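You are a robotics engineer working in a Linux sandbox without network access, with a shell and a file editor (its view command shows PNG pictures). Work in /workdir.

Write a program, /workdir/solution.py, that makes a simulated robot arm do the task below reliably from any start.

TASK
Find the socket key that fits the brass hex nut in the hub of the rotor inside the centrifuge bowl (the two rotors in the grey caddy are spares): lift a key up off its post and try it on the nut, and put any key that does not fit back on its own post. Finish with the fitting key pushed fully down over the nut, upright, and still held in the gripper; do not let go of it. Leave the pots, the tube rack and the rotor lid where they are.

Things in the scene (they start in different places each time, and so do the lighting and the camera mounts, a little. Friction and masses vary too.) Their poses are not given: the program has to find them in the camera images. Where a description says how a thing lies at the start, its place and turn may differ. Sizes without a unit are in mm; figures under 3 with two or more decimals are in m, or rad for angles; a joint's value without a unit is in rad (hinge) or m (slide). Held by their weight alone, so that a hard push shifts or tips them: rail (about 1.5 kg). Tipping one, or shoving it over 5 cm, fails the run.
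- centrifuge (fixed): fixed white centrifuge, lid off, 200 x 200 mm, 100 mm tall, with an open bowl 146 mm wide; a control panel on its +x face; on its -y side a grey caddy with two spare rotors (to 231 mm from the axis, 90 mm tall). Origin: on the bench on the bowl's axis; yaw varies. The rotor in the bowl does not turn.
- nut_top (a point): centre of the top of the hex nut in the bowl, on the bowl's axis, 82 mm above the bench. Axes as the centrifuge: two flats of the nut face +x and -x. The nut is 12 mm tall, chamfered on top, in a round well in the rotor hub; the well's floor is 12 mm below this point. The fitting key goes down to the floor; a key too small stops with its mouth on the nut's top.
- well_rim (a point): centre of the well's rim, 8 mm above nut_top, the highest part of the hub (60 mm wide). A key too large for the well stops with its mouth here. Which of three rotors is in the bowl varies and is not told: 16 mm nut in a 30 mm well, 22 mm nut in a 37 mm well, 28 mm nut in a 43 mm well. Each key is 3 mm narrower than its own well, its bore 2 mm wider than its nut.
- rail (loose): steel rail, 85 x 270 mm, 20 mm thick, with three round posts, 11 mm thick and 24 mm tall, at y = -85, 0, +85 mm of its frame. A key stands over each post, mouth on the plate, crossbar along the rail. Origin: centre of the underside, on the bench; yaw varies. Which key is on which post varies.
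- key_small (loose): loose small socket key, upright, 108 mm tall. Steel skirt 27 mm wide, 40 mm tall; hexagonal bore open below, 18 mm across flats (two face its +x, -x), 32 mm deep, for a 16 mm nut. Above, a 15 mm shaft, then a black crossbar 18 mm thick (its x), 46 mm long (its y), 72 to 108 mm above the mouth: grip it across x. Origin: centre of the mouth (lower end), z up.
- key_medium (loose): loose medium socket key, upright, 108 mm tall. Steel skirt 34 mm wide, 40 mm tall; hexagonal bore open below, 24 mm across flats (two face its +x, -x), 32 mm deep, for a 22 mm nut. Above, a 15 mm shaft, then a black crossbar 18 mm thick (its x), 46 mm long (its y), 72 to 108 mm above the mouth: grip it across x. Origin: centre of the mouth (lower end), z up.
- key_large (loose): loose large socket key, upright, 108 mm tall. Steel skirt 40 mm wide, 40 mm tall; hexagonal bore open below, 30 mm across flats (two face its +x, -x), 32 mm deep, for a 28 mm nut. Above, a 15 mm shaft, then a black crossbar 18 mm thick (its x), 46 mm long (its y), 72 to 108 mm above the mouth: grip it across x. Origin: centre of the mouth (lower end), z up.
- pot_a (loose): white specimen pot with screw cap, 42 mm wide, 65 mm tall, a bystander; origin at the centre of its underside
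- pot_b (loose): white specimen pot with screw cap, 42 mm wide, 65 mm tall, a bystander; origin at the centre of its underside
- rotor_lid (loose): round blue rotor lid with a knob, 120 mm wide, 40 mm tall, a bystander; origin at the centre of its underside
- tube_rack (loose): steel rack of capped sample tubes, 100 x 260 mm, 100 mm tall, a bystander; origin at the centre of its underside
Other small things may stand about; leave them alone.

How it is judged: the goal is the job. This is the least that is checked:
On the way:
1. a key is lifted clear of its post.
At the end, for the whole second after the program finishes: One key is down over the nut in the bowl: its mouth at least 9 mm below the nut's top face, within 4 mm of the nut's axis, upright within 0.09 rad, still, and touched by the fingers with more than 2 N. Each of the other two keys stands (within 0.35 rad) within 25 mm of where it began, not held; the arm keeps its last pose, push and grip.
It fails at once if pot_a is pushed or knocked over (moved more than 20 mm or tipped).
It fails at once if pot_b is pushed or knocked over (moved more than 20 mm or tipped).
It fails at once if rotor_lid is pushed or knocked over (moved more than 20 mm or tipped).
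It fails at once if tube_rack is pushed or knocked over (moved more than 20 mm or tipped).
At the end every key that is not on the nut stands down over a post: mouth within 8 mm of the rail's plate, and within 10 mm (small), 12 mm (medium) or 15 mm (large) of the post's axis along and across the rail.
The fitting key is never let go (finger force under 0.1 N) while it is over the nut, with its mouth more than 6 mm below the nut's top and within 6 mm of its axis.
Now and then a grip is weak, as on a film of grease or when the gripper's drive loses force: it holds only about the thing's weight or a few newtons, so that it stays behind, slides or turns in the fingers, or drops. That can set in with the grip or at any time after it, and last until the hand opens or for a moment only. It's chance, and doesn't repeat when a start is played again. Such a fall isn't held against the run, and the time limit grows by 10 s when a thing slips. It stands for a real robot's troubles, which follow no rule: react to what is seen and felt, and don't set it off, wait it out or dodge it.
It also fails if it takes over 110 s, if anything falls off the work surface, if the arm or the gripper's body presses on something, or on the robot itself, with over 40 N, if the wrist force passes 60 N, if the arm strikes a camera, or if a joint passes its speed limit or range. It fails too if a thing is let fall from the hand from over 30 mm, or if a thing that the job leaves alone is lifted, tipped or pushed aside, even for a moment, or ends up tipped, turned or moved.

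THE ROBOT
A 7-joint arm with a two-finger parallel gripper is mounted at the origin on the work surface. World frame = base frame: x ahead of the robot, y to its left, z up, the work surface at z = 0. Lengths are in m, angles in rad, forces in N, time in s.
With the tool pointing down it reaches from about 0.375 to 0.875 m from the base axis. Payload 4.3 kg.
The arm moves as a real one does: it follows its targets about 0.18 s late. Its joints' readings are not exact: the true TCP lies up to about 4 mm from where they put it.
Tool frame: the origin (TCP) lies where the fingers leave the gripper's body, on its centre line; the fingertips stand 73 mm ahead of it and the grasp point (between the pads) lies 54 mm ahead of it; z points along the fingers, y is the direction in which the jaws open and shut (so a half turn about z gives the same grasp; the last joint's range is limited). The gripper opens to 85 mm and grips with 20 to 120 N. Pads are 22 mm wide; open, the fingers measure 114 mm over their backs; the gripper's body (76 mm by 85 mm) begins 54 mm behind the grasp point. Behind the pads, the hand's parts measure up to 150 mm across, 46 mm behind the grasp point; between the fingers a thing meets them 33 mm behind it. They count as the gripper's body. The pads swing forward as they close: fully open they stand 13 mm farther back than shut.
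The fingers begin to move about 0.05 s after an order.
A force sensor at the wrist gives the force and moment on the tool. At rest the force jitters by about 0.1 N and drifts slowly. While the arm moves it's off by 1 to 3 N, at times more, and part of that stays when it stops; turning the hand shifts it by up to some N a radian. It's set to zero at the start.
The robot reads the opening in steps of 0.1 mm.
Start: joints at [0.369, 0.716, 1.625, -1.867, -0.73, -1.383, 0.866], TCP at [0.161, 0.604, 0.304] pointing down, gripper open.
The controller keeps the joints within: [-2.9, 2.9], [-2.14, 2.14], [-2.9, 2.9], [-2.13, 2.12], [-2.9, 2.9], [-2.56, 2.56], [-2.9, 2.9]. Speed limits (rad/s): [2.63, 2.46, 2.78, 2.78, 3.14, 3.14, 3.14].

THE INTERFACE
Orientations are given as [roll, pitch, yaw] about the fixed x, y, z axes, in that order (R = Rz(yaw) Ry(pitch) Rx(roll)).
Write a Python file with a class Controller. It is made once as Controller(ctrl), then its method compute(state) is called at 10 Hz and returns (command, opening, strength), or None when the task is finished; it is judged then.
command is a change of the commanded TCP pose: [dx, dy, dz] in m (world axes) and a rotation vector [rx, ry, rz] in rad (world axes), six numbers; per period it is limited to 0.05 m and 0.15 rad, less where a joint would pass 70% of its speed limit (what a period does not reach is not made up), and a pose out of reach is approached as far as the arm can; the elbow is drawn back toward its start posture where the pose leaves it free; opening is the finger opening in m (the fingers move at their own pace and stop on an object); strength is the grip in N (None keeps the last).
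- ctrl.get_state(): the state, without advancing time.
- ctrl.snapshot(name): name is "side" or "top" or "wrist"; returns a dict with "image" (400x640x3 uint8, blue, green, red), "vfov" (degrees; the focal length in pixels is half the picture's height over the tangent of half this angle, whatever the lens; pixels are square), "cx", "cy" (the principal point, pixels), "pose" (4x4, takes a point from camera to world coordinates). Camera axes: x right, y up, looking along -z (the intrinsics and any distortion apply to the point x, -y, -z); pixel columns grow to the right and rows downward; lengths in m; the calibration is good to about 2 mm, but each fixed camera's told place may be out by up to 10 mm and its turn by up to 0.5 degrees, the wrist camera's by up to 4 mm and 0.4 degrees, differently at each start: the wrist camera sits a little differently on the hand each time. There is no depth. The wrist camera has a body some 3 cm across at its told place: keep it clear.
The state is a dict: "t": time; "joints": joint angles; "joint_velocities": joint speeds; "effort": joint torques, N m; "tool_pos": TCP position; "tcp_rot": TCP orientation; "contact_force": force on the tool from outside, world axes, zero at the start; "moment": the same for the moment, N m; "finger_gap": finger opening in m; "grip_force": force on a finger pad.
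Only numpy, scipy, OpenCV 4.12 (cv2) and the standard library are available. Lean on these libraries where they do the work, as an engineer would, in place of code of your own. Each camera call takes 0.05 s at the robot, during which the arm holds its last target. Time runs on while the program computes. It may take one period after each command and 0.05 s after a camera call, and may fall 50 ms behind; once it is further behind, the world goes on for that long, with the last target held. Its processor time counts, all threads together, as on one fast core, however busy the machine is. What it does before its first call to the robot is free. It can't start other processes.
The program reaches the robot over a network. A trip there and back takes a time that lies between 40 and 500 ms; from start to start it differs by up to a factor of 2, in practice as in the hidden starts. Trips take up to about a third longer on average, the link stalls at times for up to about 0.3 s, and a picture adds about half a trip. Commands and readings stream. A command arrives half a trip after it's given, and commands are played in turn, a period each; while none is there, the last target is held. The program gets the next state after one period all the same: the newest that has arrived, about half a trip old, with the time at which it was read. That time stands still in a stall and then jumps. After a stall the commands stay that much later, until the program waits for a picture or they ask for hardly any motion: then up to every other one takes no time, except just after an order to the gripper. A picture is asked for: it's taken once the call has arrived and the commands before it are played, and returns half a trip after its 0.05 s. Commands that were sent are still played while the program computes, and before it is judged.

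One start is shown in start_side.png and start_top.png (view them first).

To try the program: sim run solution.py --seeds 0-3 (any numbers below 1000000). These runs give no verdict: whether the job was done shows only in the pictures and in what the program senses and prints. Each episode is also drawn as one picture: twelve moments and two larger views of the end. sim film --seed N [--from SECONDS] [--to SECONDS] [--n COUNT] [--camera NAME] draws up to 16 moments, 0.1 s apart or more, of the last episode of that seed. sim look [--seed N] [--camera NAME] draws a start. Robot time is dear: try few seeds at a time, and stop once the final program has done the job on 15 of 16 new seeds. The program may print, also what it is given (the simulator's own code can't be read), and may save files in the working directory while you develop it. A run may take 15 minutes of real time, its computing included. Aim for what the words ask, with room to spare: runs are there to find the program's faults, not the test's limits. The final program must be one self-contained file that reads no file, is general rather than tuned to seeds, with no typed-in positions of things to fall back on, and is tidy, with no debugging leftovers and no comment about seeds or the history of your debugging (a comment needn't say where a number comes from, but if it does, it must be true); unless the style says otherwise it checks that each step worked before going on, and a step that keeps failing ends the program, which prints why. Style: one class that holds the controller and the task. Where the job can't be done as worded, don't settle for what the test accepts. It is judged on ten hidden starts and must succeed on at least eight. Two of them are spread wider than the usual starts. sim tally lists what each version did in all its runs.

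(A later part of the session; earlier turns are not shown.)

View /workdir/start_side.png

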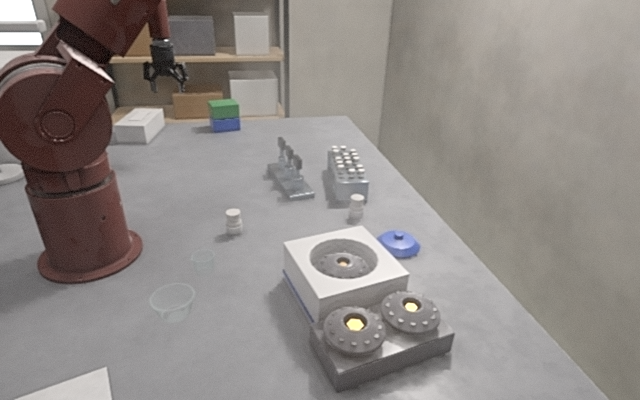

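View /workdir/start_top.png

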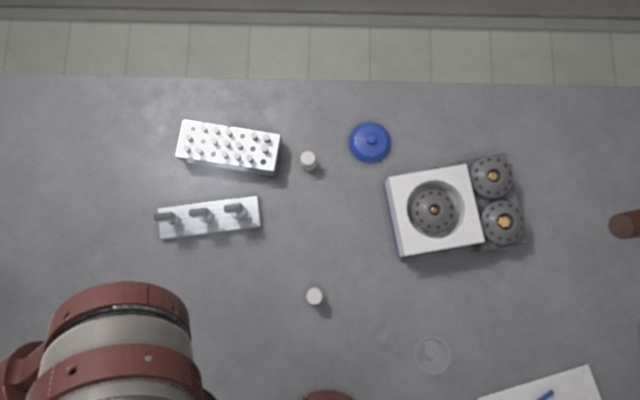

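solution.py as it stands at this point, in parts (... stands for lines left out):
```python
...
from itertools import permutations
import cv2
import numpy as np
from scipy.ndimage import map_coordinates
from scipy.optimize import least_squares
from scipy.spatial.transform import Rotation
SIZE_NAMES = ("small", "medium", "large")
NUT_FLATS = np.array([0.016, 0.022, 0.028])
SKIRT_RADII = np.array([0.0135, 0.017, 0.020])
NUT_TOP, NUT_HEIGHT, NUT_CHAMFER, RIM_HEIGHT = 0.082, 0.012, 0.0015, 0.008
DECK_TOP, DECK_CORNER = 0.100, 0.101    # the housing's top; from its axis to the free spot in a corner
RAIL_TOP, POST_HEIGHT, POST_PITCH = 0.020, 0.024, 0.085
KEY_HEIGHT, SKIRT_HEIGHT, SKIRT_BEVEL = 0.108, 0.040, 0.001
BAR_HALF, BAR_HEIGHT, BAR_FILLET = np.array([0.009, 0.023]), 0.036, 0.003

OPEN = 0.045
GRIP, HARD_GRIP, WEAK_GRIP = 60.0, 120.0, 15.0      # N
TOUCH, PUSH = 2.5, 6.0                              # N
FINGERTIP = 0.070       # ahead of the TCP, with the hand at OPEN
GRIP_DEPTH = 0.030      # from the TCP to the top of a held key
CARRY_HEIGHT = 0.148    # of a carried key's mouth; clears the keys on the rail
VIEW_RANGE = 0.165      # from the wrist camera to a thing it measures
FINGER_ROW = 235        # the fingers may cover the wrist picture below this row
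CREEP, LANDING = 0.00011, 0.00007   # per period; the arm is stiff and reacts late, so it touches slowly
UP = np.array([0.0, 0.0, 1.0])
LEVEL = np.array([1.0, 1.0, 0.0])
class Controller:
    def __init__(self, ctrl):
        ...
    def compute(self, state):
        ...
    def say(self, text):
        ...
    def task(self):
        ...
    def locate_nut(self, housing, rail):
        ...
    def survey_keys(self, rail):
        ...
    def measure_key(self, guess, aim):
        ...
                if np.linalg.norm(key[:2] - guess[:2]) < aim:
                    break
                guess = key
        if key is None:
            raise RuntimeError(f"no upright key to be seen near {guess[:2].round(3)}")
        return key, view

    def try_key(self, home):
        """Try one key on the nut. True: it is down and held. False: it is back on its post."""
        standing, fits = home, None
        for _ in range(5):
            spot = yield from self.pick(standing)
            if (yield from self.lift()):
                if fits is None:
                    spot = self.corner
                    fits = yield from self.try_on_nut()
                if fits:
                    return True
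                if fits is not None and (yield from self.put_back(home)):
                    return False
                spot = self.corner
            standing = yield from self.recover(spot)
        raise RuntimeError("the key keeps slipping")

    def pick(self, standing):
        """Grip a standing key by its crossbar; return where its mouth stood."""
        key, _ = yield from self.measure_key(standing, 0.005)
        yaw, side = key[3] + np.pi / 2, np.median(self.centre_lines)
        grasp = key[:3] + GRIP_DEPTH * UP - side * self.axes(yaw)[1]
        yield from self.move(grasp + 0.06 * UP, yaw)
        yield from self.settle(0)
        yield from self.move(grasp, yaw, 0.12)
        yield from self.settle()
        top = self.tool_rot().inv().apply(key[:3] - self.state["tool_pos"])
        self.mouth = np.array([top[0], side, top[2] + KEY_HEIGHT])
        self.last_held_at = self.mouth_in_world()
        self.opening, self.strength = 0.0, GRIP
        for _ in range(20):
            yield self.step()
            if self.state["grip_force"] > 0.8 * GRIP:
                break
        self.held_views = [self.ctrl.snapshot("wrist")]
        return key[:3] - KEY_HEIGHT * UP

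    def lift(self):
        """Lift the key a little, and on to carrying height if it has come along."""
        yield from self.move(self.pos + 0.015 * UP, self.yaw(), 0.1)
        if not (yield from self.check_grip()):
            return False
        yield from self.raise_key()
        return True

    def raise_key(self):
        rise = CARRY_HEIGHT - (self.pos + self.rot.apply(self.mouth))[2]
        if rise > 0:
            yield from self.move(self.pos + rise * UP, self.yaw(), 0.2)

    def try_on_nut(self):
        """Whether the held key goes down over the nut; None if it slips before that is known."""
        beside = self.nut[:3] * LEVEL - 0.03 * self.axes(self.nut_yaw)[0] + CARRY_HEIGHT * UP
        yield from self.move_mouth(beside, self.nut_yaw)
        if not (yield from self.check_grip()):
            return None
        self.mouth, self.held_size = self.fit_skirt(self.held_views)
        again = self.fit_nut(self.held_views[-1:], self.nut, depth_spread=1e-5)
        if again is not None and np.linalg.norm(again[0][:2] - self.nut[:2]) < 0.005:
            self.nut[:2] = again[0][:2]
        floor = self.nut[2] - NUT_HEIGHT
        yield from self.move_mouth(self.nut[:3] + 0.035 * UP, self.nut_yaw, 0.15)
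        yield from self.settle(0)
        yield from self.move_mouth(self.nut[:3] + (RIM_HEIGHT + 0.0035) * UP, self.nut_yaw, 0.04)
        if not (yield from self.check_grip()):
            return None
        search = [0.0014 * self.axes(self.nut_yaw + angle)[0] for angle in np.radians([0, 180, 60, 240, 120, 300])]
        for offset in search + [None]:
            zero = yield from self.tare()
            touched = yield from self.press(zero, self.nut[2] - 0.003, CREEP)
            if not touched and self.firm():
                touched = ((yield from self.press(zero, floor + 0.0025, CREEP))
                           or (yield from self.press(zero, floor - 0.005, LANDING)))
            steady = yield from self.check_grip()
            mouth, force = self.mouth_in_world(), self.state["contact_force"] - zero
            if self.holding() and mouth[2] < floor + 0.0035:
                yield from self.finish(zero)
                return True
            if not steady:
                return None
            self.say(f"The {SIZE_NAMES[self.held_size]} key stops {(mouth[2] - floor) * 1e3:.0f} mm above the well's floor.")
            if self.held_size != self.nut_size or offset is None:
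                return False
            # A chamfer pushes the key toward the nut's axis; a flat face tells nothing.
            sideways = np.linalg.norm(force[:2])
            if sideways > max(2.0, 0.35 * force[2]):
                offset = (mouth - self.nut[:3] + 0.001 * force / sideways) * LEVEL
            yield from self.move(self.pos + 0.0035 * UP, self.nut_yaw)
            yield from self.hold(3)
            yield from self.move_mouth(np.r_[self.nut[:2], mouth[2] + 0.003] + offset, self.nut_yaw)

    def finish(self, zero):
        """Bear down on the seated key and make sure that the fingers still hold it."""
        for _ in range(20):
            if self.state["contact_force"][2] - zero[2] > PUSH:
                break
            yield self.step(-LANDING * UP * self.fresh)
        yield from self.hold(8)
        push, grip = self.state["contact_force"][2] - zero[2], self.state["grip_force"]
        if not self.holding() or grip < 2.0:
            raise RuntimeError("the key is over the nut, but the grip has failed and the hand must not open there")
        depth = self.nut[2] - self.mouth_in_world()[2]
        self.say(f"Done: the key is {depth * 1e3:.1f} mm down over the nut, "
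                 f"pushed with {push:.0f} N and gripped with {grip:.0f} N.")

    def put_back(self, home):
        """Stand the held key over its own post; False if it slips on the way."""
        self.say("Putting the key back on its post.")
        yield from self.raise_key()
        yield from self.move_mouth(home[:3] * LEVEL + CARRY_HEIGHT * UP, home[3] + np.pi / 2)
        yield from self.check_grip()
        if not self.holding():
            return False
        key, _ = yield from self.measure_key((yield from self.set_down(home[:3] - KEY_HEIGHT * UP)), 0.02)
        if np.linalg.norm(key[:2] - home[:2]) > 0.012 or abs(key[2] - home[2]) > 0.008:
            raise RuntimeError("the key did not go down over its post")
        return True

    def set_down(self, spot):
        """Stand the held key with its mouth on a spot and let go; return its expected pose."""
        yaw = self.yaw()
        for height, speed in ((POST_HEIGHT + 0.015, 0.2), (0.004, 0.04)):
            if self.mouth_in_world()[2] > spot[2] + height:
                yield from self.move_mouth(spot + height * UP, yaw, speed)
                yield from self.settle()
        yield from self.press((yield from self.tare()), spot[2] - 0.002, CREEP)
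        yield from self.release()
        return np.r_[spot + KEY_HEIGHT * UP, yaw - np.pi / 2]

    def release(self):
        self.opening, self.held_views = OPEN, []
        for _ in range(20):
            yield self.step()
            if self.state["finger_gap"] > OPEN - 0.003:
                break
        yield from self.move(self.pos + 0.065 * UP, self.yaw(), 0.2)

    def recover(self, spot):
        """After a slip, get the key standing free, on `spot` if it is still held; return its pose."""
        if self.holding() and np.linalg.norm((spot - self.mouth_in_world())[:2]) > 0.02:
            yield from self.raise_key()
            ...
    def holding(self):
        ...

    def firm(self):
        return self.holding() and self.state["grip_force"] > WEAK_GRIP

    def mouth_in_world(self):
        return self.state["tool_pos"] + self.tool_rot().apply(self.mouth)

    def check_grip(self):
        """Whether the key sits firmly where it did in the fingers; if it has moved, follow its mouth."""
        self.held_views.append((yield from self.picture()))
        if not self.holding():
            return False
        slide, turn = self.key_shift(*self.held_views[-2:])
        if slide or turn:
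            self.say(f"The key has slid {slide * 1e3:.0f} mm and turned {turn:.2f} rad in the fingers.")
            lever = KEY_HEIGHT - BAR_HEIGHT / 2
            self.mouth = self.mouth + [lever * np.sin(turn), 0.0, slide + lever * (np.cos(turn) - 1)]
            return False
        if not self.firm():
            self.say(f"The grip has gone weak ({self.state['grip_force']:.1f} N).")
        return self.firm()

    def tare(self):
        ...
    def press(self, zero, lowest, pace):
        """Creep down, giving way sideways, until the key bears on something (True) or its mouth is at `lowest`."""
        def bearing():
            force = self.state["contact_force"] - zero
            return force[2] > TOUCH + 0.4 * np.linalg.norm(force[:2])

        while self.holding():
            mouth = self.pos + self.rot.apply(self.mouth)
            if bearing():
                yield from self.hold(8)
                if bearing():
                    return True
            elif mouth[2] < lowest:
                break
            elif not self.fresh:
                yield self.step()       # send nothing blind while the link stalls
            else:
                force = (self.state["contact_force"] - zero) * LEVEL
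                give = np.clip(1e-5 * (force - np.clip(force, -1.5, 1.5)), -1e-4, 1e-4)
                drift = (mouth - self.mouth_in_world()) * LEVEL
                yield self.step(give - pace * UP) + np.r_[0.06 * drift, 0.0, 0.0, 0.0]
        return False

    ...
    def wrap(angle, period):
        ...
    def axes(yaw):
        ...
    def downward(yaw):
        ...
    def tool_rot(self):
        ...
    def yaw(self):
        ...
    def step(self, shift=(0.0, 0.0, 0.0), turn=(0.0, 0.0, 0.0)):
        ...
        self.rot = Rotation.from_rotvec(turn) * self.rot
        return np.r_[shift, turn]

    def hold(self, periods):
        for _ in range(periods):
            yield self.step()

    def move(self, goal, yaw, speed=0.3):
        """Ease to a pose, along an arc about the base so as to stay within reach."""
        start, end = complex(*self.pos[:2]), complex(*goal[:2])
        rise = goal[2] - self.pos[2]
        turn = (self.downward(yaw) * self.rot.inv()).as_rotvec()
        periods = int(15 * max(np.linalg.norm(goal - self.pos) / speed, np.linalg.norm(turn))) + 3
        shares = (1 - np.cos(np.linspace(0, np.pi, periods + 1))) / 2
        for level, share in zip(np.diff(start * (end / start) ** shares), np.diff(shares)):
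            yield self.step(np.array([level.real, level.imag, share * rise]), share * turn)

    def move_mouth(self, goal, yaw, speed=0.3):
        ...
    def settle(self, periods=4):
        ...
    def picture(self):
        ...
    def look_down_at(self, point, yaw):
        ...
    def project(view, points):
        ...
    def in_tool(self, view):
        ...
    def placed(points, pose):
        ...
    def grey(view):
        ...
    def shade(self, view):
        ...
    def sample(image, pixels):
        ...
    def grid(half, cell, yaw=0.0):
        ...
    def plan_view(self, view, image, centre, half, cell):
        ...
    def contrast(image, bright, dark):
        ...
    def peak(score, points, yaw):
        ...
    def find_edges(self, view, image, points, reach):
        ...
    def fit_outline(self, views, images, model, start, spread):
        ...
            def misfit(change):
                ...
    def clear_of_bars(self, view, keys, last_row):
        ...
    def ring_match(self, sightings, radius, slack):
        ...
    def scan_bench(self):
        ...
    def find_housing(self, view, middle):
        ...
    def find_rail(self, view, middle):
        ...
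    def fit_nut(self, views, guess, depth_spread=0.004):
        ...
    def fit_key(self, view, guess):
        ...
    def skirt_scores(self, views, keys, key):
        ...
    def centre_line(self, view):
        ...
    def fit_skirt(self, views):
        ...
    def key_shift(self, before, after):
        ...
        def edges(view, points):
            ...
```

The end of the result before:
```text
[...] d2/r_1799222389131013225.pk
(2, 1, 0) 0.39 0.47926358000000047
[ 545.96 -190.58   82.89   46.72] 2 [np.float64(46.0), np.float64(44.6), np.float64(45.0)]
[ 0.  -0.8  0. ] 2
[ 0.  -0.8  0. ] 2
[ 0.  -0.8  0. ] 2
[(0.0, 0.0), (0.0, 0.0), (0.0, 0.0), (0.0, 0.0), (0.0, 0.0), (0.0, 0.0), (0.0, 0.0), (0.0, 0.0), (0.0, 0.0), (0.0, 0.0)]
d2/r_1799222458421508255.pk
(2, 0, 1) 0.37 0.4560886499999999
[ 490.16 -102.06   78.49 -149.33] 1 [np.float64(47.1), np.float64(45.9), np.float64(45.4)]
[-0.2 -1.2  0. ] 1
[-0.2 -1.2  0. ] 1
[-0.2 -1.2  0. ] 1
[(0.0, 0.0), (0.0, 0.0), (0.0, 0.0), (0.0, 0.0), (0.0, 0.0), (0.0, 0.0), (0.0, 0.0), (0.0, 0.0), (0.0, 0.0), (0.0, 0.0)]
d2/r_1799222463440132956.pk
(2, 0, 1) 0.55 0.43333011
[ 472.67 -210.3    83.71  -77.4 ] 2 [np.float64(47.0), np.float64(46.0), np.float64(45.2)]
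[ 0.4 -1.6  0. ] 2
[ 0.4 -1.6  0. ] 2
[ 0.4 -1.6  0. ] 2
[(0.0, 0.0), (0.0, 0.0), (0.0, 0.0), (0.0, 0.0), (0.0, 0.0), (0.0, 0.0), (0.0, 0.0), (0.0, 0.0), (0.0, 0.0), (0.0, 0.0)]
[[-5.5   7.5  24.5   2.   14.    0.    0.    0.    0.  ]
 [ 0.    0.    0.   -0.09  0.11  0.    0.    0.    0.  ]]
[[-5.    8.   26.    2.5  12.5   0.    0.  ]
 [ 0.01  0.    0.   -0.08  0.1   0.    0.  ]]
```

```bash
cd /workdir; ./go 1,4,7,13,14,16 2>&1 || true
```

```text
seed 1: ran (73.0 s, 1.31 s of it while the program computed)
  peaks (forces smoothed over 0.04 s; joint_speed as a share of its limit): {'wrist_N': 22.81, 'joint_speed': 0.5}
  printed:
    /workdir/d/r_1799222996160715063.pk
    [ 23.0 s] The nut looks small, the keys medium, large, small.
    [ 71.3 s] Done: the key is 14.1 mm down over the nut, pushed with 24 N and gripped with 63 N.
seed 4: ran (67.13 s, 1.37 s of it while the program computed)
  peaks (forces smoothed over 0.04 s; joint_speed as a share of its limit): {'wrist_N': 16.75, 'joint_speed': 0.23}
  printed:
    /workdir/d/r_1799222996105168367.pk
    [ 19.9 s] The nut looks small, the keys medium, large, small.
    [ 65.6 s] Done: the key is 13.9 mm down over the nut, pushed with 15 N and gripped with 61 N.
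seed 7: ran (63.22 s, 1.36 s of it while the program computed)
  peaks (forces smoothed over 0.04 s; joint_speed as a share of its limit): {'wrist_N': 14.38, 'joint_speed': 0.37}
  printed:
    /workdir/d/r_1799222996160714893.pk
    [ 20.8 s] The nut looks large, the keys large, small, medium.
    [ 61.7 s] Done: the key is 11.2 mm down over the nut, pushed with 15 N and gripped with 60 N.
seed 13: ran (66.72 s, 1.33 s of it while the program computed)
  peaks (forces smoothed over 0.04 s; joint_speed as a share of its limit): {'wrist_N': 15.33, 'joint_speed': 0.71}
  printed:
    /workdir/d/r_1799222996113635016.pk
    [ 20.3 s] The nut looks small, the keys large, small, medium.
    [ 65.2 s] Done: the key is 13.0 mm down over the nut, pushed with 1 N and gripped with 19 N.
seed 14: ran (66.72 s, 1.41 s of it while the program computed)
  peaks (forces smoothed over 0.04 s; joint_speed as a share of its limit): {'wrist_N': 16.0, 'joint_speed': 0.41}
  printed:
    /workdir/d/r_1799223070036303680.pk
    [ 19.3 s] The nut looks large, the keys small, medium, large.
    [ 65.2 s] Done: the key is 14.7 mm down over the nut, pushed with 16 N and gripped with 62 N.
seed 16: ran (65.76 s, 1.27 s of it while the program computed)
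  peaks (forces smoothed over 0.04 s; joint_speed as a share of its limit): {'wrist_N': 24.29, 'joint_speed': 0.68}
  printed:
    /workdir/d/r_1799223071256220527.pk
    [ 21.5 s] The nut looks small, the keys small, medium, large.
    [ 64.2 s] Done: the key is 12.4 mm down over the nut, pushed with 25 N and gripped with 63 N.
seed 1 drawn, picture: /workdir/pics/film_22_1.png
seed 4 drawn, picture: /workdir/pics/film_22_4.png
seed 7 drawn, picture: /workdir/pics/film_22_7.png
seed 13 drawn, picture: /workdir/pics/film_22_13.png
seed 14 drawn, picture: /workdir/pics/film_22_14.png
seed 16 drawn, picture: /workdir/pics/film_22_16.png
6 run
```

```bash
cd /workdir; cat > lg.py <<'E'
import pickle,sys,numpy as np
np.set_printoptions(precision=2,suppress=True,linewidth=160)
V,L=pickle.load(open(sys.argv[1],'rb')); a,b,k=map(float,sys.argv[2:5])
for i,(s,p,o) in enumerate(L):
    if a<s['t']<b and i%k==0: print(round(s['t'],2),p*1e3,(s['tool_pos']-p)*1e3,s['contact_force'],round(s['grip_force'],1),round(s['finger_gap']*1e3,1))
E
python3 lg.py d/r_1799222996113635016.pk 25 60 12;  python3 lg.py d/r_1799222996113635016.pk 60 70 1
```

View /workdir/pics/film_22_13.png

```text
25.53 [404.42 212.05 172.14] [ 1.06 -0.05 43.11] [ 0.01 -2.6   0.1 ] 0.0 45.1
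26.73 [404.42 212.05 159.77] [0.34 0.19 0.34] [ 0.21 -1.05 -0.07] 0.0 34.3
28.37 [404.42 212.05 174.77] [-0.14  0.56  0.15] [ 0.27 -1.05 -1.49] 18.4 17.9
29.92 [405.64 211.21 286.62] [ -0.66   1.39 -27.72] [ 0.17  0.29 -0.12] 18.4 17.9
31.12 [557.22  53.65 286.62] [-77.21  93.5   -0.76] [-0.16 -0.55 -1.44] 18.5 17.9
32.33 [ 649.88 -162.64  286.62] [-14.    42.53  -1.87] [ 1.21 -0.45 -2.21] 18.5 17.9
33.99 [ 655.09 -134.35  256.65] [ -4.63 -25.63  26.41] [ 0.61 -0.86 -0.85] 18.5 17.9
35.19 [ 655.32 -132.88  235.64] [ 0.05  0.17 14.12] [-0.27 -0.49 -1.12] 18.5 17.9
36.76 [ 655.32 -132.88  231.59] [-0.13  0.01 -0.35] [-0.04 -0.13 -1.48] 18.5 17.9
37.93 [ 655.32 -132.88  230.71] [-0.06  0.18  0.22] [-0.11 -0.11 -1.38] 18.5 17.9
39.16 [ 655.32 -132.88  229.39] [0.06 0.11 0.28] [-0.06 -0.2  -1.4 ] 18.5 17.9
40.37 [ 655.32 -132.88  228.07] [0.05 0.02 0.29] [ 0.31 -0.15 -1.34] 18.5 17.9
41.56 [ 655.32 -132.88  226.75] [ 0.06 -0.02  0.32] [ 0.06 -0.21 -1.53] 18.5 17.9
42.76 [ 655.32 -132.88  225.43] [0.09 0.01 0.34] [ 0.07 -0.13 -1.13] 18.5 17.9
43.96 [ 655.32 -132.88  224.11] [0.07 0.05 0.33] [ 0.2  -0.2  -1.31] 18.5 17.9
45.14 [ 655.32 -132.88  222.79] [0.06 0.02 0.33] [ 0.24 -0.34 -1.27] 18.5 17.9
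46.36 [ 655.32 -132.88  221.47] [ 0.06 -0.    0.33] [ 0.38 -0.27 -1.16] 18.5 17.9
47.56 [ 655.32 -132.88  220.15] [-0.02 -0.07  0.35] [ 0.25 -0.16 -1.25] 18.5 17.9
48.76 [ 655.32 -132.88  218.83] [-0.02 -0.22  0.58] [ 0.09 -0.5  -1.13] 18.5 17.9
49.96 [ 655.27 -132.88  217.51] [0.3  0.39 0.33] [-2.72  0.03 -0.58] 18.9 17.9
51.17 [ 655.14 -132.88  216.19] [0.26 0.48 0.35] [-2.45  0.3  -0.67] 18.8 17.9
52.36 [ 655.09 -132.88  214.87] [0.14 0.21 0.32] [-2.16  0.11 -1.15] 18.6 17.9
53.56 [ 655.08 -132.88  213.55] [ 0.09 -0.14  0.35] [-1.59 -0.04 -0.92] 18.6 17.9
54.75 [ 655.08 -132.88  212.23] [ 0.06 -0.34  0.43] [-1.66  0.14 -1.19] 18.6 17.9
55.96 [ 655.04 -132.88  210.91] [0.21 0.31 0.33] [-1.98 -0.02 -0.94] 18.7 17.9
57.14 [ 655.01 -132.88  209.95] [ 0.25 -0.15  0.18] [-2.88  0.28 -0.53] 18.8 17.9
58.37 [ 654.99 -132.88  209.67] [ 0.24  0.38 -0.03] [-1.95 -0.44  1.84] 19.1 17.9
59.56 [ 654.97 -132.88  209.32] [ 0.1   0.35 -0.33] [-0.5  -0.34  1.25] 19.0 17.9
60.06 [ 654.97 -132.88  209.04] [ 0.09  0.38 -0.05] [-0.61 -0.08  1.4 ] 19.0 17.9
60.16 [ 654.97 -132.88  208.97] [0.1  0.39 0.  ] [-0.75 -0.2   1.43] 19.0 17.9
60.26 [ 654.97 -132.88  208.9 ] [0.11 0.37 0.09] [-0.67 -0.29  1.45] 19.0 17.9
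60.36 [ 654.97 -132.88  208.83] [0.09 0.38 0.13] [-0.7  -0.23  1.46] 19.0 17.9
60.46 [ 654.97 -132.88  208.76] [0.08 0.33 0.23] [-0.74 -0.39  1.25] 19.0 17.9
60.56 [ 654.97 -132.88  208.76] [0.07 0.37 0.11] [-0.49 -0.51  1.76] 19.0 17.9
60.67 [ 654.97 -132.88  208.76] [ 0.1  -0.01 -0.02] [-1.12  0.03  1.88] 19.0 17.9
60.77 [ 654.97 -132.88  208.76] [ 0.07 -0.19 -0.1 ] [-0.87  0.17  1.91] 19.0 17.9
60.87 [ 654.97 -132.88  208.76] [ 0.07 -0.29 -0.1 ] [-0.87  0.34  1.45] 19.0 17.9
60.93 [ 654.97 -132.88  208.76] [ 0.05 -0.24 -0.12] [-0.84  0.12  1.28] 19.0 17.9
61.07 [ 654.97 -132.88  208.76] [ 0.03 -0.3  -0.11] [-0.96  0.29  1.32] 18.9 17.9
61.17 [ 654.97 -132.88  208.76] [ 0.03 -0.3  -0.13] [-0.89  0.1   1.41] 18.9 17.9
61.25 [ 654.97 -132.88  208.76] [ 0.03 -0.24 -0.11] [-0.82  0.26  1.51] 19.0 17.9
61.35 [ 654.97 -132.88  208.76] [-0.03 -0.44 -0.22] [-0.1   0.32  2.  ] 19.0 17.9
61.46 [ 654.97 -132.88  208.76] [-0.1  -0.52 -0.3 ] [0.2  0.01 1.7 ] 19.0 17.9
61.56 [ 654.97 -132.88  208.76] [-0.21 -0.49 -0.36] [ 0.76 -0.19  1.89] 19.0 17.9
61.67 [ 654.97 -132.88  208.76] [-0.4  -0.35 -0.5 ] [ 0.77 -0.38  2.  ] 19.0 17.9
61.77 [ 654.97 -132.88  208.76] [-0.41 -0.4  -0.49] [ 0.85 -0.24  1.84] 19.0 17.9
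61.84 [ 654.97 -132.88  208.76] [-0.44 -0.38 -0.52] [ 0.94 -0.31  1.88] 19.0 17.9
62.38 [ 654.97 -132.88  208.69] [-0.35 -0.5  -0.41] [-0.03 -0.33 -1.  ] 18.6 17.9
62.48 [ 654.97 -132.88  208.62] [-0.32 -0.49 -0.32] [-0.02 -0.38 -1.15] 18.6 17.9
62.57 [ 654.97 -132.88  208.55] [-0.32 -0.5  -0.26] [-0.03 -0.32 -1.02] 18.6 17.9
62.67 [ 654.97 -132.88  208.48] [-0.33 -0.5  -0.18] [ 0.02 -0.19 -0.95] 18.6 17.9
62.77 [ 654.97 -132.88  208.41] [-0.36 -0.5  -0.15] [-0.01 -0.21 -0.86] 18.6 17.9
62.87 [ 654.97 -132.88  208.34] [-0.34 -0.51 -0.07] [-0.02 -0.31 -1.1 ] 18.6 17.9
62.97 [ 654.97 -132.88  208.27] [-0.34 -0.47 -0.  ] [-0.07 -0.42 -1.08] 18.6 17.9
63.08 [ 654.97 -132.88  208.2 ] [-0.35 -0.45 -0.05] [ 0.53 -0.32  1.82] 19.0 17.9
63.17 [ 654.97 -132.88  208.13] [-0.34 -0.44 -0.08] [ 0.56 -0.3   1.9 ] 19.0 17.9
63.27 [ 654.97 -132.88  208.06] [-0.27 -0.53 -0.04] [-0.44 -0.05  1.44] 18.9 17.9
63.38 [ 654.97 -132.88  207.99] [-0.08 -0.37 -0.02] [-0.25 -0.33  0.6 ] 18.8 17.9
63.48 [ 654.97 -132.88  207.92] [-0.04 -0.37  0.04] [-0.53 -0.38  1.46] 18.9 17.9
63.58 [ 654.97 -132.88  207.85] [-0.04 -0.36  0.11] [-0.22 -0.26  1.72] 18.9 17.9
63.68 [ 654.97 -132.88  207.78] [-0.05 -0.36  0.15] [-0.34 -0.38  1.89] 19.0 17.9
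63.77 [ 654.97 -132.88  207.71] [-0.07 -0.33  0.18] [-0.3  -0.3   1.99] 19.0 17.9
63.88 [ 654.97 -132.88  207.64] [-0.07 -0.31  0.21] [-0.13 -0.26  1.86] 19.0 17.9
63.96 [ 654.97 -132.88  207.57] [-0.02 -0.6   0.18] [-0.87  0.1   1.49] 19.0 17.9
64.06 [ 654.97 -132.88  207.5 ] [-0.13 -0.79  0.06] [0.18 0.03 1.57] 19.0 17.9
64.18 [ 654.97 -132.88  207.43] [-0.13 -0.86  0.06] [0.2  0.12 1.93] 19.0 17.9
64.28 [ 654.97 -132.88  207.36] [-0.03 -0.68  0.06] [-1.12  0.1   0.86] 18.9 17.9
64.37 [ 654.97 -132.88  207.36] [ 0.02 -0.66  0.07] [-1.14  0.21  1.93] 19.0 17.9
64.37 [ 654.97 -132.88  207.36] [ 0.02 -0.66  0.07] [-1.14  0.21  1.93] 19.0 17.9
64.37 [ 654.97 -132.88  207.36] [ 0.02 -0.66  0.07] [-1.14  0.21  1.93] 19.0 17.9
64.67 [ 654.97 -132.88  207.36] [-0.03 -0.65 -0.06] [-0.75  0.2   1.88] 19.0 17.9
64.78 [ 654.97 -132.88  207.36] [ 0.02 -0.87 -0.13] [-1.63  0.48  1.64] 19.0 17.9
64.88 [ 654.97 -132.88  207.36] [-0.04 -1.03 -0.25] [-1.03  0.3   1.59] 19.0 17.9
64.97 [ 654.97 -132.88  207.36] [-0.04 -0.92 -0.26] [-0.88 -0.39  0.43] 18.9 17.9
65.08 [ 654.97 -132.88  207.36] [ 0.05 -0.6  -0.25] [-1.08 -0.46 -0.32] 18.7 17.9
65.17 [ 654.97 -132.88  207.36] [ 0.08 -0.45 -0.26] [-1.29 -0.4   0.03] 18.8 17.9
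```

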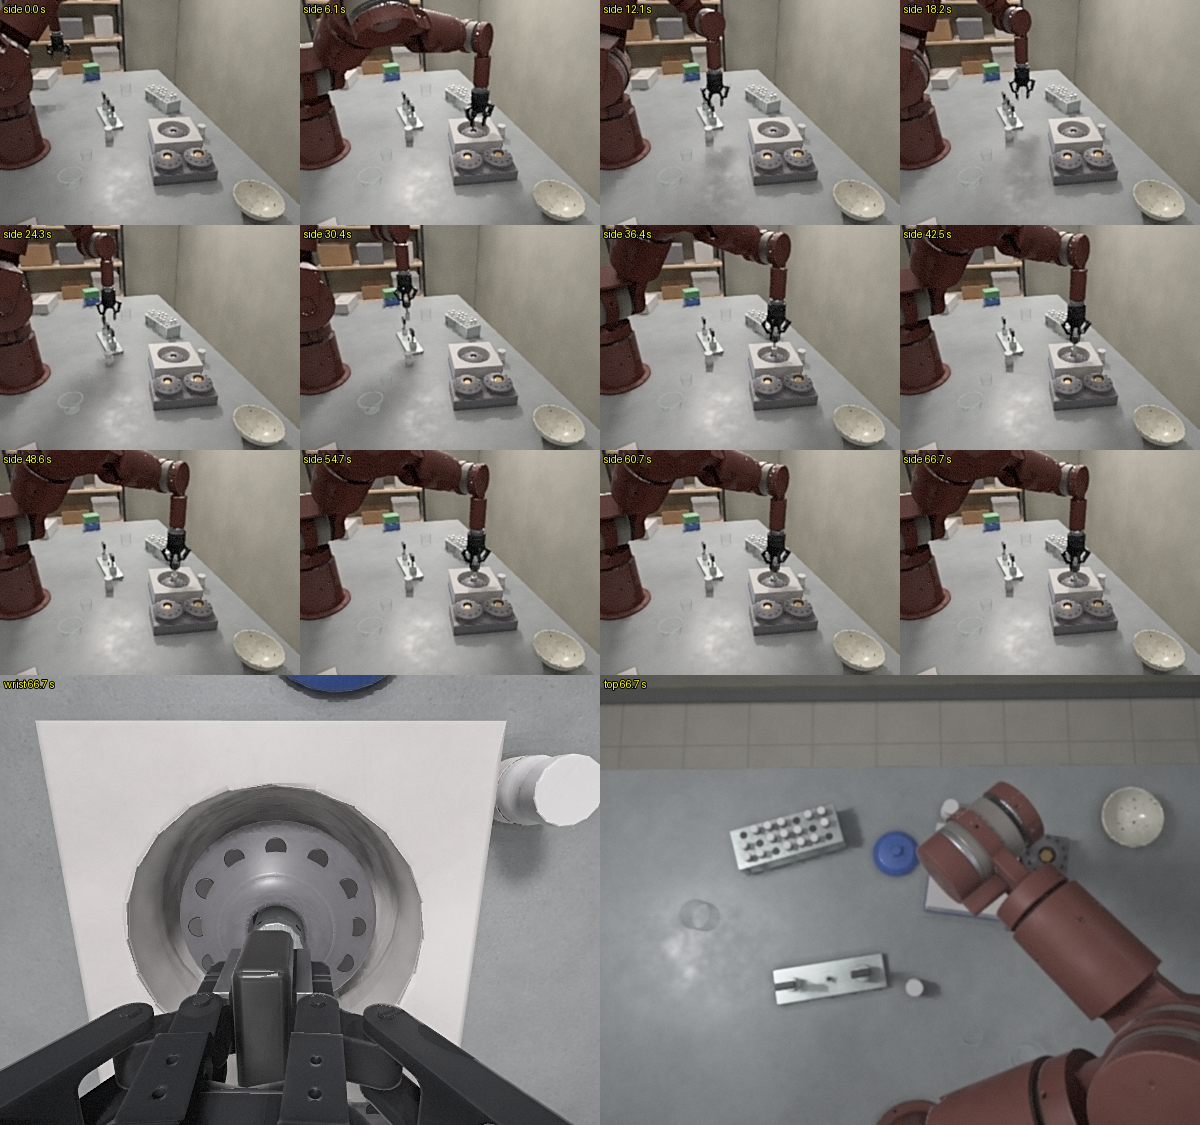

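```bash
cd /workdir; python3 - <<'E'
s=open('solution.py').read()
def rep(a,b):
    global s
    assert s.count(a)==1,a
    s=s.replace(a,b)
rep('''GRIP, HARD_GRIP, WEAK_GRIP = 60.0, 120.0, 15.0      # N
TOUCH, PUSH = 2.5, 6.0                              # N
''','''GRIP, HARD_GRIP = 60.0, 120.0           # N
TOUCH, PUSH = 2.5, 6.0                  # N
''')
a=s.index("    def try_key"); b=s.index("    def put_back")
s=s[:a]+'''    def try_key(self, home):
        """Try one key on the nut. True: it is down and held. False: it is back on its post."""
        standing, fits = home, None
        for _ in range(5):
            spot = yield from self.pick(standing)
            if (yield from self.lift()):
                spot = self.corner
                if fits is None:
                    fits = yield from self.try_on_nut()
                if fits:
                    return True
                if fits is not None and (yield from self.put_back(home)):
                    return False
            standing = yield from self.recover(spot)
        raise RuntimeError("the key keeps slipping")

    def pick(self, standing):
        """Grip a standing key by its crossbar; return where its mouth stands."""
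        key, _ = yield from self.measure_key(standing, 0.005)
        yaw, side = key[3] + np.pi / 2, np.median(self.centre_lines)
        grasp = key[:3] + GRIP_DEPTH * UP - side * self.axes(yaw)[1]
        yield from self.move(grasp + 0.06 * UP, yaw)
        yield from self.settle(0)
        yield from self.move(grasp, yaw, 0.12)
        yield from self.settle()
        top = self.tool_rot().inv().apply(key[:3] - self.state["tool_pos"])
        self.mouth = np.array([top[0], side, top[2] + KEY_HEIGHT])
        self.last_held_at = self.mouth_in_world()
        for _ in range(4):
            self.opening, self.strength = 0.0, GRIP
            if (yield from self.wait_for(self.firm)):
                yield from self.hold(2)
                self.held_views = [self.ctrl.snapshot("wrist")]
                return key[:3] - KEY_HEIGHT * UP
            self.say(f"The grip is weak ({self.state['grip_force']:.0f} N); gripping again.")
            yield from self.open_hand()
        raise RuntimeError("the fingers get no firm grip on the key")

    def lift(self):
        """Lift the key a little, and on to carrying height if it has come along firmly."""
        yield from self.move(self.pos + 0.015 * UP, self.yaw(), 0.1)
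        if (yield from self.look_at_grip()) != "steady" or not self.firm():
            return False
        yield from self.raise_key()
        return True

    def raise_key(self):
        rise = CARRY_HEIGHT - self.intended_mouth()[2]
        if rise > 0:
            yield from self.move(self.pos + rise * UP, self.yaw(), 0.2)

    def try_on_nut(self):
        """Whether the held key goes down over the nut; None if it slips before that is known."""
        if not (yield from self.line_up()):
            return None
        search = [0.0014 * self.axes(self.nut_yaw + angle)[0] for angle in np.radians([0, 180, 60, 240, 120, 300])]
        for offset in search + [None]:
            zero = yield from self.tare()
            grip = yield from self.push_down(zero)
            if grip != "lost" and self.seated():
                yield from self.finish(zero)
                return True
            if grip != "steady" or not self.firm():
                return None
            mouth, force = self.mouth_in_world(), self.state["contact_force"] - zero
            self.say(f"The {SIZE_NAMES[self.held_size]} key stops {(NUT_HEIGHT - self.depth()) * 1e3:.0f} mm short.")
            if self.held_size != self.nut_size or offset is None:
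                return False
            # A chamfer pushes the key toward the nut's axis; a flat face tells nothing.
            sideways = np.linalg.norm(force[:2])
            if sideways > max(2.0, 0.35 * force[2]):
                offset = (mouth - self.nut[:3] + 0.001 * force / sideways) * LEVEL
            yield from self.move(self.pos + 0.0035 * UP, self.nut_yaw)
            yield from self.hold(3)
            yield from self.move_mouth(np.r_[self.nut[:2], mouth[2] + 0.003] + offset, self.nut_yaw)

    def line_up(self):
        """Measure key and nut side by side and bring the mouth to just above the well; False on a slip."""
        beside = self.nut[:3] * LEVEL - 0.03 * self.axes(self.nut_yaw)[0] + CARRY_HEIGHT * UP
        yield from self.move_mouth(beside, self.nut_yaw)
        if (yield from self.look_at_grip()) != "steady":
            return False
        self.mouth, self.held_size = self.fit_skirt(self.held_views)
        again = self.fit_nut(self.held_views[-1:], self.nut, depth_spread=1e-5)
        if again is not None and np.linalg.norm(again[0][:2] - self.nut[:2]) < 0.005:
            self.nut[:2] = again[0][:2]
        for height, speed in ((0.035, 0.15), (RIM_HEIGHT + 0.0035, 0.04)):
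            if -self.depth() > height:
                yield from self.move_mouth(self.nut[:3] + height * UP, self.nut_yaw, speed)
                if (yield from self.look_at_grip()) in ("turned", "lost"):
                    return False
                yield from self.settle(0)
        return True

    def push_down(self, zero):
        """Lower the key until it stops, going on if it slides in the fingers; return how it sits in them."""
        floor = self.nut[2] - NUT_HEIGHT
        for _ in range(3):
            if not (yield from self.press(zero, floor + 0.002, CREEP)):
                yield from self.press(zero, floor - 0.005, LANDING)
            grip = yield from self.look_at_grip()
            if grip != "slid" or self.seated():
                break
        return grip

    def finish(self, zero):
        """Bear down on the seated key and make sure that the fingers still hold it."""
        for _ in range(20):
            if self.state["contact_force"][2] - zero[2] > PUSH:
                break
            yield self.step(-LANDING * UP * self.fresh)
        yield from self.hold(8)
        push, grip = self.state["contact_force"][2] - zero[2], self.state["grip_force"]
        if not self.holding() or grip < 2.0:
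            raise RuntimeError("the key is over the nut, but the grip has failed and the hand must not open there")
        self.say(f"Done: the key is {self.depth() * 1e3:.0f} mm down over the nut, "
                 f"pushed with {push:.0f} N and gripped with {grip:.0f} N.")

'''+s[b:]
rep('''        yield from self.check_grip()
        if not self.holding():
            return False
        key, _ = yield from self.measure_key((yield from self.set_down(home[:3] - KEY_HEIGHT * UP)), 0.02)
''','''        if (yield from self.look_at_grip()) == "lost":
            return False
        yield from self.set_down(home[:3] - KEY_HEIGHT * UP)
        key, _ = yield from self.measure_key(home, 0.02)
''')
rep('''    def release(self):
        self.opening, self.held_views = OPEN, []
        for _ in range(20):
            yield self.step()
            if self.state["finger_gap"] > OPEN - 0.003:
                break
''','''    def open_hand(self):
        self.opening, self.held_views = OPEN, []
        if not (yield from self.wait_for(lambda: self.state["finger_gap"] > OPEN - 0.003, 30)):
            raise RuntimeError("the hand does not open")

    def release(self):
        yield from self.open_hand()
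''')
rep("                yield from self.check_grip()\n","                yield from self.look_at_grip()\n")
rep('self.state["grip_force"] > WEAK_GRIP','self.state["grip_force"] > 0.75 * GRIP')
a=s.index("    def check_grip"); b=s.index("    def tare")
s=s[:a]+'''    def intended_mouth(self):
        return self.pos + self.rot.apply(self.mouth)

    def depth(self):
        """Of the mouth below the nut's top."""
        return self.nut[2] - self.mouth_in_world()[2]

    def seated(self):
        return self.depth() > NUT_HEIGHT - 0.003

    def look_at_grip(self):
        """Whether the key is "steady", has "slid" or "turned" in the fingers, or is "lost"; follows its mouth."""
        self.held_views.append((yield from self.picture()))
        if not self.holding():
            return "lost"
        slide, turn = self.key_shift(*self.held_views[-2:])
        if not slide and not turn:
            return "steady"
        self.say(f"The key has slid {slide * 1e3:.0f} mm and turned {turn:.2f} rad in the fingers.")
        lever = KEY_HEIGHT - BAR_HEIGHT / 2
        if abs(turn) < 0.025:
            self.mouth = self.mouth + slide * UP
            return "slid"
        self.mouth = self.mouth + [lever * np.sin(turn), 0.0, slide + lever * (np.cos(turn) - 1)]
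        return "turned"

'''+s[b:]
rep("            mouth = self.pos + self.rot.apply(self.mouth)\n","            mouth = self.intended_mouth()\n")
rep('''    def move(self, goal''','''    def wait_for(self, condition, periods=17):
        for _ in range(periods):
            yield self.step()
            if condition():
                return True
        return False

    def move(self, goal''')
open('solution.py','w').write(s)
E
cat > f_wrong.txt <<'E'

_B0=Controller
class Controller(_B0):
    def survey_keys(s,rail):
        k,z=yield from _B0.survey_keys(s,rail); z=list(z); i=z.index(s.nut_size); j=z.index(1 if s.nut_size!=1 else 2); z[i],z[j]=z[j],z[i]
        return k,z
E
cat > f_off.txt <<'E'

_B0=Controller
class Controller(_B0):
    def fit_skirt(s,v):
        m,z=_B0.fit_skirt(s,v); return m+[.002,-.002,0],z
E
cat > f_slip.txt <<'E'

_B0=Controller
class Controller(_B0):
    n=0; ov=None
    def compute(s,st):
        r=_B0.compute(s,st)
        if r and s.ov is not None: return r[0],s.ov,r[2]
        return r
    def loosen(s,n):
        s.ov=.022; yield from s.hold(n); s.ov=None; yield from s.hold(6)
    def look_at_grip(s):
        s.n+=1
        if s.n==1: yield from s.hold(4); yield from s.loosen(3)
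        r=yield from _B0.look_at_grip(s)
        if s.n==3: return "slid"
        return r
E
./go 1,2 f_wrong.txt; ./go 4,5 f_off.txt; ./go 7 f_slip.txt
```

```text
seed 1: stopped at 110.01 s: out of time (110.01 s, 1.3 s of it while the program computed)
  peaks (forces smoothed over 0.04 s; joint_speed as a share of its limit): {'wrist_N': 36.52, 'joint_speed': 0.49}
  printed:
    /workdir/d/r_1799223231753602011.pk
    [ 23.0 s] The nut looks small, the keys small, large, medium.
    [ 48.2 s] The medium key stops 18 mm short.
    [ 48.2 s] Putting the key back on its post.
seed 2: stopped at 130.01 s: out of time (130.01 s, 1.3 s of it while the program computed)
  peaks (forces smoothed over 0.04 s; joint_speed as a share of its limit): {'wrist_N': 24.49, 'joint_speed': 0.45}
  printed:
    /workdir/d/r_1799223231771745630.pk
    [ 21.9 s] The nut looks large, the keys large, medium, small.
    [ 34.1 s] The key has slid 4 mm and turned 0.00 rad in the fingers.
    [ 36.2 s] Setting the key down to grip it anew.
    [ 76.8 s] The medium key stops 9 mm short.
    [ 76.8 s] Putting the key back on its post.
    [108.1 s] The key has slid 5 mm and turned 0.00 rad in the fingers.
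    [126.3 s] The medium key stops 9 mm short.
    [126.3 s] Putting the key back on its post.
seed 1 drawn, picture: /workdir/pics/film_24_1.png
seed 2 drawn, picture: /workdir/pics/film_24_2.png
2 run
seed 4: ran (69.05 s, 1.2 s of it while the program computed)
  peaks (forces smoothed over 0.04 s; joint_speed as a share of its limit): {'wrist_N': 16.3, 'joint_speed': 0.23}
  printed:
    /workdir/d/r_1799223404139929226.pk
    [ 19.9 s] The nut looks small, the keys medium, large, small.
    [ 67.5 s] Done: the key is 14 mm down over the nut, pushed with 14 N and gripped with 61 N.
seed 5: ran (90.33 s, 1.13 s of it while the program computed)
  peaks (forces smoothed over 0.04 s; joint_speed as a share of its limit): {'wrist_N': 18.03, 'joint_speed': 0.47}
  printed:
    /workdir/d/r_1799223404039849252.pk
    [ 20.5 s] The nut looks medium, the keys large, small, medium.
    [ 46.9 s] The medium key stops 17 mm short.
    [ 53.8 s] The medium key stops 17 mm short.
    [ 60.8 s] The medium key stops 18 mm short.
    [ 88.7 s] Done: the key is 14 mm down over the nut, pushed with 19 N and gripped with 61 N.
seed 4 drawn, picture: /workdir/pics/film_26_4.png
seed 5 drawn, picture: /workdir/pics/film_26_5.png
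2 run
seed 7: ran (96.49 s, 1.33 s of it while the program computed)
  peaks (forces smoothed over 0.04 s; joint_speed as a share of its limit): {'wrist_N': 44.85, 'joint_speed': 0.35}
  printed:
    /workdir/d/r_1799223493764390104.pk
    [ 20.8 s] The nut looks large, the keys large, small, medium.
    [ 29.0 s] The key has slid 14 mm and turned 0.00 rad in the fingers.
    [ 29.0 s] Setting the key down to grip it anew.
    [ 46.7 s] Setting the key down to grip it anew.
    [ 95.0 s] Done: the key is 12 mm down over the nut, pushed with 19 N and gripped with 62 N.
seed 7 drawn, picture: /workdir/pics/film_27_7.png
1 run
```

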